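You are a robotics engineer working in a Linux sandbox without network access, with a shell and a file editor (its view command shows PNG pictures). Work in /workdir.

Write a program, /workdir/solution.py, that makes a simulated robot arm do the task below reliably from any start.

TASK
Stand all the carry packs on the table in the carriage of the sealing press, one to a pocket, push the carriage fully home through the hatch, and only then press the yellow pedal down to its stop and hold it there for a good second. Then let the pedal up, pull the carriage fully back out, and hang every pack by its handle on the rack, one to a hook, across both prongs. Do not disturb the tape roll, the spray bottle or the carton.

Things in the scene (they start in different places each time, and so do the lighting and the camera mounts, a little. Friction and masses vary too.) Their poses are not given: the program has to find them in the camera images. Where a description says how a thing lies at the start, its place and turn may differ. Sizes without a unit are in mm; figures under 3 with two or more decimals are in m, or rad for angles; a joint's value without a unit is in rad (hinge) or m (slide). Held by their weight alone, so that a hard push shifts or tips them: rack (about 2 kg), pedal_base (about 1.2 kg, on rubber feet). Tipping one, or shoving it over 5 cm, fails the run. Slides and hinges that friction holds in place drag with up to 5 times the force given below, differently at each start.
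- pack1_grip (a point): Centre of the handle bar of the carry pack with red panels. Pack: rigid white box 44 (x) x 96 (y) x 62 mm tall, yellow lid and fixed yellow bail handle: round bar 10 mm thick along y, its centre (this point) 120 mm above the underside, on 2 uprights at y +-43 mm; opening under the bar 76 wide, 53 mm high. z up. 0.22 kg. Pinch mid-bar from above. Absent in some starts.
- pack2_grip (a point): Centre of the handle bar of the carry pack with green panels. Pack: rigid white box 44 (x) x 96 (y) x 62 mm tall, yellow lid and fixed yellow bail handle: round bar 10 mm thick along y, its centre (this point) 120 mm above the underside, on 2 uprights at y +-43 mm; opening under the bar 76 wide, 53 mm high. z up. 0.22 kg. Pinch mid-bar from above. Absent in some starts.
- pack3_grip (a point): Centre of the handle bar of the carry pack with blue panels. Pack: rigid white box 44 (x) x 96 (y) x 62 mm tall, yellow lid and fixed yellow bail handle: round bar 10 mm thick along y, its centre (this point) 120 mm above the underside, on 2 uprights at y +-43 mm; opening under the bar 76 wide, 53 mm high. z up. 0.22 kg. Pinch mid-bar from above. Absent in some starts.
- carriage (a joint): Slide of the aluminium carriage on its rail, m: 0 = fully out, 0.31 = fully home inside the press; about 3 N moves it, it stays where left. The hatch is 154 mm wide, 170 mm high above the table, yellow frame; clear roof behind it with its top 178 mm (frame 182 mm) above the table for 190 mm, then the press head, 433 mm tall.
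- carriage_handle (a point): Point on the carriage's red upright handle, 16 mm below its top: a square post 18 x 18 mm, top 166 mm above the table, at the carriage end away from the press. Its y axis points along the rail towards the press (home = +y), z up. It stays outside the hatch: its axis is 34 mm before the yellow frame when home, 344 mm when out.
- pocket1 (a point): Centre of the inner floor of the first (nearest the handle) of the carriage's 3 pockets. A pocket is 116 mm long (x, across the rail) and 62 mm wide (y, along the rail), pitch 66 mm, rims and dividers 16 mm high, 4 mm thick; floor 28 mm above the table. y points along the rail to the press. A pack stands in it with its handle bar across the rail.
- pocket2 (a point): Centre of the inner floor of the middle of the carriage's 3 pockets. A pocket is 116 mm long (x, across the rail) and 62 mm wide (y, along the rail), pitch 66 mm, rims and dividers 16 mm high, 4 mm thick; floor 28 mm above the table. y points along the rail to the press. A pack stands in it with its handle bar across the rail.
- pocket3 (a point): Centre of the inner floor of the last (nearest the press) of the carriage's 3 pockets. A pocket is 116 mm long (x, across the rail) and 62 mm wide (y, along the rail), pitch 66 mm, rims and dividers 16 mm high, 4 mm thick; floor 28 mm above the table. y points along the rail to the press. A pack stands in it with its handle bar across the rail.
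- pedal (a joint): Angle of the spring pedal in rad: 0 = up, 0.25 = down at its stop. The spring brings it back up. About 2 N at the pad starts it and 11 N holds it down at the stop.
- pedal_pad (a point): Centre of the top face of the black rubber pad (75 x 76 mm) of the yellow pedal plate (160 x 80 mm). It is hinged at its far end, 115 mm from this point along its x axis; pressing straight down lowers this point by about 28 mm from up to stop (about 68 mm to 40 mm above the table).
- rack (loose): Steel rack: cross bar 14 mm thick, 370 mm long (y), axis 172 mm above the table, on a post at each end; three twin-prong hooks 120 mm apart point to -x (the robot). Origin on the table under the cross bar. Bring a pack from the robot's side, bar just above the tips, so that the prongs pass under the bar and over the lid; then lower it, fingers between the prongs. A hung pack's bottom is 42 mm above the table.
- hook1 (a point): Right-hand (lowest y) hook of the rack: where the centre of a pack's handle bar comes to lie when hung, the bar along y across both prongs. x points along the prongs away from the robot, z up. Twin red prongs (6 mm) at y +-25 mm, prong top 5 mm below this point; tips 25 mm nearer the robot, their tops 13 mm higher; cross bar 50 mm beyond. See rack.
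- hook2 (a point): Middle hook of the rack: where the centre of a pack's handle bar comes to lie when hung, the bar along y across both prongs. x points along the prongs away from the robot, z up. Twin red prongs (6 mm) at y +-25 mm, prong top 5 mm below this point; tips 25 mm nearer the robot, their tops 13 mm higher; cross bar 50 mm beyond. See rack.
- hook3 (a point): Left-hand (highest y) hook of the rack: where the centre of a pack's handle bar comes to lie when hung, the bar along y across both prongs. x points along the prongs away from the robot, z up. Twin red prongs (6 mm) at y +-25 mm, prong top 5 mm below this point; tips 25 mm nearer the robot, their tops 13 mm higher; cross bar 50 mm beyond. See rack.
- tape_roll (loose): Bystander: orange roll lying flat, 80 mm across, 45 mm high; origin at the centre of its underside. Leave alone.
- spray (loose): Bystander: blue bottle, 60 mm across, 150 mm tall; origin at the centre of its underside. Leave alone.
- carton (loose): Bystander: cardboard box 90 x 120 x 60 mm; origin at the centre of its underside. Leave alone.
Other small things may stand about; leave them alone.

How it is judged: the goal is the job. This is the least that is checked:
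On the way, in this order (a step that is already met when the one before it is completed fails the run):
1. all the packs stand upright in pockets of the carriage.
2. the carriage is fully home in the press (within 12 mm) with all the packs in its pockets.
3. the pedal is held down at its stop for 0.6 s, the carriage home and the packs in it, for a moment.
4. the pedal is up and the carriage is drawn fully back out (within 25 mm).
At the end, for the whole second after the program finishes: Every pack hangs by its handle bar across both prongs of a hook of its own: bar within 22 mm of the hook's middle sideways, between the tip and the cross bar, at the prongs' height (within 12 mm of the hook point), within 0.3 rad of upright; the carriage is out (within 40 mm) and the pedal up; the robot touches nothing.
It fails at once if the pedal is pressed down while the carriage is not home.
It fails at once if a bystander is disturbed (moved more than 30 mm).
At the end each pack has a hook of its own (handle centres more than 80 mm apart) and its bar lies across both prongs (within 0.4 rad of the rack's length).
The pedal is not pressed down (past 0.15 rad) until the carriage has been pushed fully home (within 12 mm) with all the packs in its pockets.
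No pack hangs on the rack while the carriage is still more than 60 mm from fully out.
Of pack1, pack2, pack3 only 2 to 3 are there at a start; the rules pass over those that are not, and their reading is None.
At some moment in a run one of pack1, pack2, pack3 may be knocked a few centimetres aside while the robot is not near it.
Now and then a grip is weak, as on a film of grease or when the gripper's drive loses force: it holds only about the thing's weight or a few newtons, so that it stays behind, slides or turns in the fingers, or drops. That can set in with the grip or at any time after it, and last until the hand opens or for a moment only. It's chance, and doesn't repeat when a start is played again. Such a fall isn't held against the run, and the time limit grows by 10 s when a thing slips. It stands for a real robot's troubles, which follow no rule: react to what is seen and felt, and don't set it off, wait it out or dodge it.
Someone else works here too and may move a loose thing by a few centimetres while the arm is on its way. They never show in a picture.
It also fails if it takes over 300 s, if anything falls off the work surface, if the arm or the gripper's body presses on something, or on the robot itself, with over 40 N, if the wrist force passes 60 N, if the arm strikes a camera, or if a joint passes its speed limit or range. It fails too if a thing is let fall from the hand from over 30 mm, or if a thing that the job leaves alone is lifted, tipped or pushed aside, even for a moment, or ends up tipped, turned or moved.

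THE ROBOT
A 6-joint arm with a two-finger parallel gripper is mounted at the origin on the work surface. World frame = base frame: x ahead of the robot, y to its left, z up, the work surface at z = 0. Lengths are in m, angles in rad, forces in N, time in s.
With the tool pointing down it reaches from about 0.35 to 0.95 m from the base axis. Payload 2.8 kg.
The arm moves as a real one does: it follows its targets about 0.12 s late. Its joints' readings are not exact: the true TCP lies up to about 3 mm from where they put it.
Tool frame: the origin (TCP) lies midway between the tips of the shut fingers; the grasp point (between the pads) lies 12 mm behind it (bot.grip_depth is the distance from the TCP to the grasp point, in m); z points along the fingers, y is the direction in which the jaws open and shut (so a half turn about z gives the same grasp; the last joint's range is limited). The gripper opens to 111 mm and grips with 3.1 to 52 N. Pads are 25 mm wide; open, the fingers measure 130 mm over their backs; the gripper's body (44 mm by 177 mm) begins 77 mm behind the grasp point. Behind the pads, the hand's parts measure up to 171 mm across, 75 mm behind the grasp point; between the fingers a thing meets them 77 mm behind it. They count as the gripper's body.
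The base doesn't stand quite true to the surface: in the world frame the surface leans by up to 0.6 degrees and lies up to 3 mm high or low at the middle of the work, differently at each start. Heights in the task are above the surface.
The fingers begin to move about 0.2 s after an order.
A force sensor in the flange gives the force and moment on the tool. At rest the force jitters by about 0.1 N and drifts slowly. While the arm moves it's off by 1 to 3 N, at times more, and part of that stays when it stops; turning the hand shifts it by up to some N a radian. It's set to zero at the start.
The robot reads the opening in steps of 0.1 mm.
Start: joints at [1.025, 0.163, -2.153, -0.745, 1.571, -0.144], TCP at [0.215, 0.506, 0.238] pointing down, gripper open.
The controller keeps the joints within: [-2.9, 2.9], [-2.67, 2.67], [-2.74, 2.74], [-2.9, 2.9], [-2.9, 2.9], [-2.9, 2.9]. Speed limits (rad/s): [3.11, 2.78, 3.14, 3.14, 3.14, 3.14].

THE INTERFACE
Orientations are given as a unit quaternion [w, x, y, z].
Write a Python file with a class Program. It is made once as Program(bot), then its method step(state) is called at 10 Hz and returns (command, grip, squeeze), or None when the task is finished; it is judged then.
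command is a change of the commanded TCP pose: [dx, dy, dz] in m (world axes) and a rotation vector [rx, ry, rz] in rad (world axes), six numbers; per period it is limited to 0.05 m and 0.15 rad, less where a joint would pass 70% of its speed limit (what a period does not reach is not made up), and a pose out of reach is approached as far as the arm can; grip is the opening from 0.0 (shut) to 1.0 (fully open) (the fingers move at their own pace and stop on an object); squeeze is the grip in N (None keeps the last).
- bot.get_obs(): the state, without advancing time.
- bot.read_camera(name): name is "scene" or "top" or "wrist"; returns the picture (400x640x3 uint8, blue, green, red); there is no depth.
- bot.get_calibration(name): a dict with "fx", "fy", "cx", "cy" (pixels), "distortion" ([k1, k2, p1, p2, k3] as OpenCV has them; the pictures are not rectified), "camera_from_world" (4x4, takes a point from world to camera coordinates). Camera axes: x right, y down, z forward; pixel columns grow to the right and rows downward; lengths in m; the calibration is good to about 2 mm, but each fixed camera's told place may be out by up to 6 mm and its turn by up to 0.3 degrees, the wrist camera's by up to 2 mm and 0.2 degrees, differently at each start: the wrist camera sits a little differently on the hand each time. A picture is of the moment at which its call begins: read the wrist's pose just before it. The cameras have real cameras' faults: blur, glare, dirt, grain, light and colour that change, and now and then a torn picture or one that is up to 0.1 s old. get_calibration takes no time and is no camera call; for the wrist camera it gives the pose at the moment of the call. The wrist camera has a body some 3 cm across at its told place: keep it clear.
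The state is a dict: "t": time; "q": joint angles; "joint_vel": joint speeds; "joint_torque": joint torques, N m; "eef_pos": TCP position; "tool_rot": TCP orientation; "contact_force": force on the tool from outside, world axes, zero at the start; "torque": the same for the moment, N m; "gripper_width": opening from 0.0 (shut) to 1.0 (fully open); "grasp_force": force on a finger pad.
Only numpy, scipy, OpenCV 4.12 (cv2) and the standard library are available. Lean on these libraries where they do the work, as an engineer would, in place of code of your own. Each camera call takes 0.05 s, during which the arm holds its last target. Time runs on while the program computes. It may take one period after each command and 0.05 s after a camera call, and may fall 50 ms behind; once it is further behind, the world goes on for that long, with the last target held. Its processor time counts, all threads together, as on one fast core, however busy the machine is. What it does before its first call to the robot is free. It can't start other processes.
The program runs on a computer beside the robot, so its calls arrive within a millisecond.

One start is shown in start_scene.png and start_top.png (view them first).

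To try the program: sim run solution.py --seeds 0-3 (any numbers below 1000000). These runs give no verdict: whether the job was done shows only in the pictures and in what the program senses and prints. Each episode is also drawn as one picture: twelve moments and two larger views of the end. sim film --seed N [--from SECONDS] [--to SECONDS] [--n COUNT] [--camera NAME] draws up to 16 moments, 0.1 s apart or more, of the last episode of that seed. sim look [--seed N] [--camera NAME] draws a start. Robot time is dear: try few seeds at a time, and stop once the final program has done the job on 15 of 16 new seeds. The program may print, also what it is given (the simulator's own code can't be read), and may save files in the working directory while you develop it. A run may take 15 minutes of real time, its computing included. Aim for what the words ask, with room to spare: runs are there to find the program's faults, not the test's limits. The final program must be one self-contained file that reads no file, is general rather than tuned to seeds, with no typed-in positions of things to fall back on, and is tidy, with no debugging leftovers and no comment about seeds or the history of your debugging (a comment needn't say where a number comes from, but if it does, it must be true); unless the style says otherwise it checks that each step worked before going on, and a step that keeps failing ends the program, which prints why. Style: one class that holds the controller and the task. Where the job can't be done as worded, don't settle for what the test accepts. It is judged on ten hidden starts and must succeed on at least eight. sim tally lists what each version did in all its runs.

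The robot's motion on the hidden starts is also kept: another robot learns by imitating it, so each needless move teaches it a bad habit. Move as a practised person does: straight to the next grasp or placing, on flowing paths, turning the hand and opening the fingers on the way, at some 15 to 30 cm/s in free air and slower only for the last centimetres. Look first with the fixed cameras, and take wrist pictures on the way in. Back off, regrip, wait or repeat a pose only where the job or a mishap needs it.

View /workdir/start_scene.png

View /workdir/start_top.png

```bash
cd /workdir; ls -la; sim --help; sim run --help; sim look --help; sim film --help; nproc; python3 -c "import cv2,scipy,numpy;print(cv2.__version__,scipy.__version__,numpy.__version__)"; pip list 2>/dev/null
```

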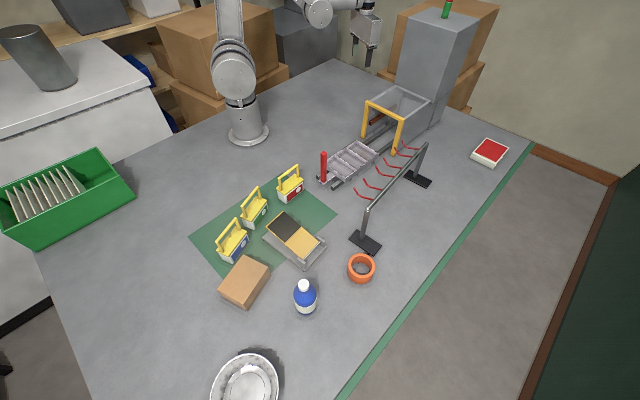

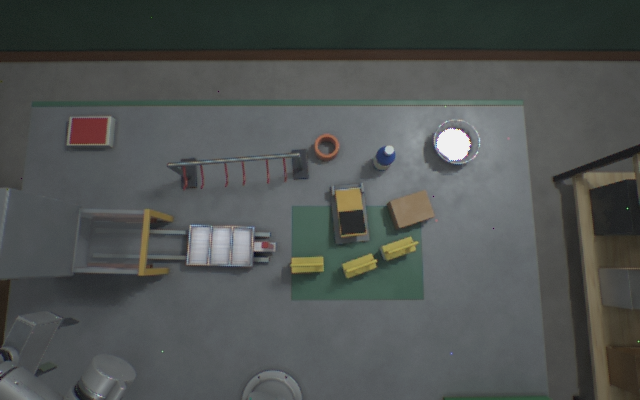

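```text
total 660
drwxr-xr-x  3 agent agent   4096 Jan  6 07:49 .
drwxr-xr-x 23 root  root    4096 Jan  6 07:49 ..
drwxr-xr-x  2 agent agent   4096 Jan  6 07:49 pics
-rw-r--r--  1 agent agent 362756 Jan  1  1970 start_scene.png
-rw-r--r--  1 agent agent 295314 Jan  1  1970 start_top.png
usage: sim [-h] {run,look,film,tally} ...

positional arguments:
  {run,look,film,tally}

options:
  -h, --help            show this help message and exit
usage: sim run [-h] [--seeds SEEDS] [--film] program

positional arguments:
  program

options:
  -h, --help     show this help message and exit
  --seeds SEEDS
  --film
usage: sim look [-h] [--seed SEED] [--camera CAMERA]

options:
  -h, --help       show this help message and exit
  --seed SEED
  --camera CAMERA
usage: sim film [-h] [--seed SEED] [--from START] [--to STOP] [--n N]
                [--camera CAMERA]

options:
  -h, --help       show this help message and exit
  --seed SEED
  --from START
  --to STOP
  --n N
  --camera CAMERA
4
4.12.0 1.16.1 2.3.5
```

```bash
cd /workdir; mkdir -p data; cat > grab.py <<'E'
import numpy as np, cv2, pickle, time, os
class Program:
    def __init__(s,bot):
        s.bot=bot
    def step(s,st):
        b=s.bot
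        n=len([f for f in os.listdir('data') if f.startswith('g') and f.endswith('.pkl')])
        d={'st':st}
        for c in ('scene','top','wrist'):
            d[c]=[b.read_camera(c) for _ in range(3)]; d[c+'_cal']=b.get_calibration(c)
        pickle.dump(d,open(f'data/g{n}.pkl','wb'))
        print(n,st,[d[c+'_cal'] for c in ('scene','top','wrist')], b.grip_depth, [a for a in dir(b) if a[0]!='_'])
        return None
E
time sim run grab.py --seeds 0-0; ls -R . ; sim tally
```

```text
seed 0: ran (1.75 s)
  peaks (forces smoothed over 0.04 s; joint_speed as a share of its limit): {'wrist_N': 0.02, 'joint_speed': 0.0}
  printed:
    0 {'t': 0.0, 'q': array([ 1.02459371,  0.16307978, -2.15381192, -0.74449038,  1.57080134,
           -0.14441928]), 'joint_vel': array([ 0.00085403, -0.00052449, -0.00168433, -0.00051254, -0.00166948,
           -0.00021087]), 'joint_torque': array([-3.30972912e-02, -3.04245756e+01,  2.21929642e+01, -4.36736992e+00,
           -5.10015167e-03,  3.52436799e-03]), 'eef_pos': array([0.21486231, 0.50581127, 0.23784472]), 'tool_rot': array([ 3.39613415e-04,  8.33984229e-01,  5.51787696e-01, -7.27099040e-04]), 'contact_force': array([0., 0., 0.]), 'torque': array([-3.64793986e-05, -5.13276792e-04,  3.10486469e-04]), 'grasp_force': 0.0, 'gripper_width': 1.0005767844268205} [{'fx': 274.59259259259255, 'fy': 274.59259259259255, 'cx': 319.5, 'cy': 199.5, 'distortion': array([-0.0091,  0.0116,  0.    ,  0.    ,  0.    ]), 'camera_from_world': array([[ 0.7385909 ,  0.6741365 ,  0.00484448, -0.34258539],
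           [ 0.53634862, -0.58324517, -0.61004527, -0.32400318],
           [-0.40842826,  0.45317221, -0.79235175,  1.26061982],
           [ 0.        ,  0.        ,  0.        ,  1.        ]])}, {'fx': 386.4222222222222, 'fy': 386.5611111111111, 'cx': 321.1, 'cy': 199.57777777777778, 'distortion': array([ 8.700e-03, -5.664e-02, -3.500e-04,  8.000e-05,  3.764e-02]), 'camera_from_world': array([[-0.00731292, -0.99996631, -0.00372854, -0.144203  ],
           [-0.98733227,  0.00781142, -0.15847386,  0.61139195],
           [ 0.15849765,  0.0025224 , -0.98735613,  1.16494908],
           [ 0.        ,  0.        ,  0.        ,  1.        ]])}, {'fx': 352.44444444444446, 'fy': 352.44444444444446, 'cx': 319.16666666666663, 'cy': 194.38888888888889, 'distortion': array([0.0232, 0.    , 0.    , 0.    , 0.    ]), 'camera_from_world': array([[ 9.20897320e-01, -3.89804948e-01,  4.77668050e-04,
             4.19859515e-03],
           [-3.75542509e-01, -8.86873148e-01,  2.69116782e-01,
             4.93911613e-01],
           [-1.04479422e-01, -2.48008308e-01, -9.63107434e-01,
             5.53790108e-01],
           [ 0.00000000e+00,  0.00000000e+00,  0.00000000e+00,
             1.00000000e+00]])}] 0.0115 ['PlanningError', 'get_calibration', 'get_obs', 'grip_depth', 'read_camera']
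1 run
.:
data
grab.py
pics
start_scene.png
start_top.png

./data:
g0.pkl

./pics:
version 1, grab.py: 1 runs, on seeds 0; peak wrist force 0 N, highest fall 0 mm, largest shift of a thing to be left alone 0 mm
The program as it stands hasn't run.

real	0m6.183s
user	0m0.047s
sys	0m0.008s
```

```bash
cd /workdir; sed -i 's/^        print(n,st.*/        print(n)/' grab.py; sim run grab.py --seeds 1-11 | grep -v peaks | tr '\n' ' '; cat > mont.py <<'E'
import pickle,cv2,numpy as np
D=[pickle.load(open(f'data/g{i}.pkl','rb')) for i in range(12)]
for c in ('top','scene','wrist'):
    for k in range(2):
        ims=[d[c][0] for d in D[6*k:6*k+6]]
        cv2.imwrite(f'm_{c}{k}.png',np.vstack([np.hstack(ims[i:i+2]) for i in (0,2,4)]))
for d in D:
    for c in ('top','scene','wrist'):
        T=np.linalg.inv(d[c+'_cal']['camera_from_world']); print(c,T[:3,3].round(3),T[:3,2].round(2),round(d[c+'_cal']['fx']),end=' ')
    print(d['st']['eef_pos'].round(3))
E
python3 mont.py
```

View /workdir/m_top0.png

View /workdir/m_top1.png

View /workdir/m_scene0.png

View /workdir/m_wrist0.png

```text
seed 1: ran (1.75 s)   printed:     1 seed 2: ran (1.75 s)   printed:     1 seed 3: ran (1.75 s)   printed:     1 seed 4: ran (1.75 s)   printed:     1 seed 5: ran (1.75 s)   printed:     2 seed 6: ran (1.75 s)   printed:     2 seed 7: ran (1.75 s)   printed:     2 seed 8: ran (1.75 s)   printed:     2 seed 9: ran (1.75 s)   printed:     3 seed 10: ran (1.75 s)   printed:     3 seed 11: ran (1.75 s)   printed:     3 11 run 
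Traceback (most recent call last):
  File "/workdir/mont.py", line 2, in <module>
    D=[pickle.load(open(f'data/g{i}.pkl','rb')) for i in range(12)]
                   ~~~~^^^^^^^^^^^^^^^^^^^^^^^
FileNotFoundError: [Errno 2] No such file or directory: 'data/g4.pkl'
```

```text
The path /workdir/m_top0.png does not exist. Please provide a valid path.
```

```text
The path /workdir/m_top1.png does not exist. Please provide a valid path.
```

```text
The path /workdir/m_scene0.png does not exist. Please provide a valid path.
```

```text
The path /workdir/m_wrist0.png does not exist. Please provide a valid path.
```

```bash
cd /workdir; rm data/*; sed -i "s/^        n=len.*/        n=os.urandom(4).hex()/" grab.py; sim run grab.py --seeds 0-11 > out.txt
cat > ren.py <<'E'
import re,os,sys
t=open('out.txt').read()
for m in re.finditer(r'seed (\d+):.*?printed:\s+([0-9a-f]{8})',t,re.S):
    os.rename(f'data/g{m[2]}.pkl',f'data/g{m[1]}.pkl')
E
python3 ren.py; python3 mont.py
```

View /workdir/m_top0.png

View /workdir/m_top1.png

View /workdir/m_scene0.png

View /workdir/m_wrist0.png

```text
top [ 0.418 -0.152  1.247] [ 0.16  0.   -0.99] 386 scene [ 0.942 -0.529  0.803] [-0.41  0.45 -0.79] 275 wrist [0.239 0.577 0.4  ] [-0.1  -0.25 -0.96] 352 [0.215 0.506 0.238]
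top [ 0.411 -0.134  1.266] [ 0.16  0.   -0.99] 386 scene [ 0.951 -0.546  0.761] [-0.42  0.49 -0.76] 275 wrist [0.239 0.577 0.4  ] [-0.1  -0.25 -0.96] 352 [0.215 0.506 0.238]
top [ 0.409 -0.126  1.269] [ 0.16 -0.02 -0.99] 386 scene [ 0.959 -0.524  0.786] [-0.42  0.44 -0.79] 275 wrist [0.239 0.577 0.4  ] [-0.1  -0.25 -0.96] 352 [0.215 0.506 0.238]
top [ 0.412 -0.138  1.267] [ 0.14  0.01 -0.99] 386 scene [ 0.952 -0.536  0.79 ] [-0.41  0.45 -0.79] 275 wrist [0.239 0.577 0.4  ] [-0.1  -0.25 -0.96] 352 [0.215 0.506 0.238]
top [ 0.409 -0.145  1.272] [ 0.16  0.01 -0.99] 386 scene [ 0.962 -0.508  0.791] [-0.45  0.45 -0.77] 275 wrist [0.239 0.577 0.4  ] [-0.1  -0.25 -0.96] 352 [0.215 0.506 0.238]
top [ 0.41  -0.133  1.255] [ 0.15 -0.01 -0.99] 386 scene [ 0.948 -0.544  0.784] [-0.4   0.47 -0.78] 275 wrist [0.239 0.577 0.4  ] [-0.1  -0.25 -0.96] 352 [0.215 0.506 0.238]
top [ 0.446 -0.151  1.262] [ 0.14  0.   -0.99] 386 scene [ 0.949 -0.532  0.794] [-0.41  0.47 -0.78] 275 wrist [0.239 0.577 0.4  ] [-0.1  -0.25 -0.96] 352 [0.215 0.506 0.238]
top [ 0.391 -0.154  1.249] [ 0.18  0.02 -0.98] 386 scene [ 0.932 -0.548  0.763] [-0.4   0.48 -0.78] 275 wrist [0.239 0.577 0.4  ] [-0.1  -0.25 -0.96] 352 [0.215 0.506 0.238]
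top [ 0.437 -0.125  1.261] [ 0.14 -0.03 -0.99] 386 scene [ 0.977 -0.525  0.762] [-0.47  0.45 -0.76] 275 wrist [0.239 0.577 0.4  ] [-0.1  -0.25 -0.96] 352 [0.215 0.506 0.238]
top [ 0.419 -0.131  1.27 ] [ 0.16 -0.01 -0.99] 386 scene [ 0.954 -0.515  0.773] [-0.42  0.47 -0.78] 275 wrist [0.239 0.577 0.4  ] [-0.1  -0.25 -0.96] 352 [0.215 0.506 0.238]
top [ 0.446 -0.149  1.278] [ 0.11 -0.   -0.99] 386 scene [ 0.95  -0.523  0.784] [-0.39  0.46 -0.79] 275 wrist [0.239 0.577 0.4  ] [-0.1  -0.25 -0.96] 352 [0.215 0.506 0.238]
top [ 0.402 -0.138  1.272] [ 0.16  0.01 -0.99] 386 scene [ 0.933 -0.506  0.787] [-0.42  0.43 -0.8 ] 275 wrist [0.239 0.577 0.4  ] [-0.1  -0.25 -0.96] 352 [0.215 0.506 0.238]
```

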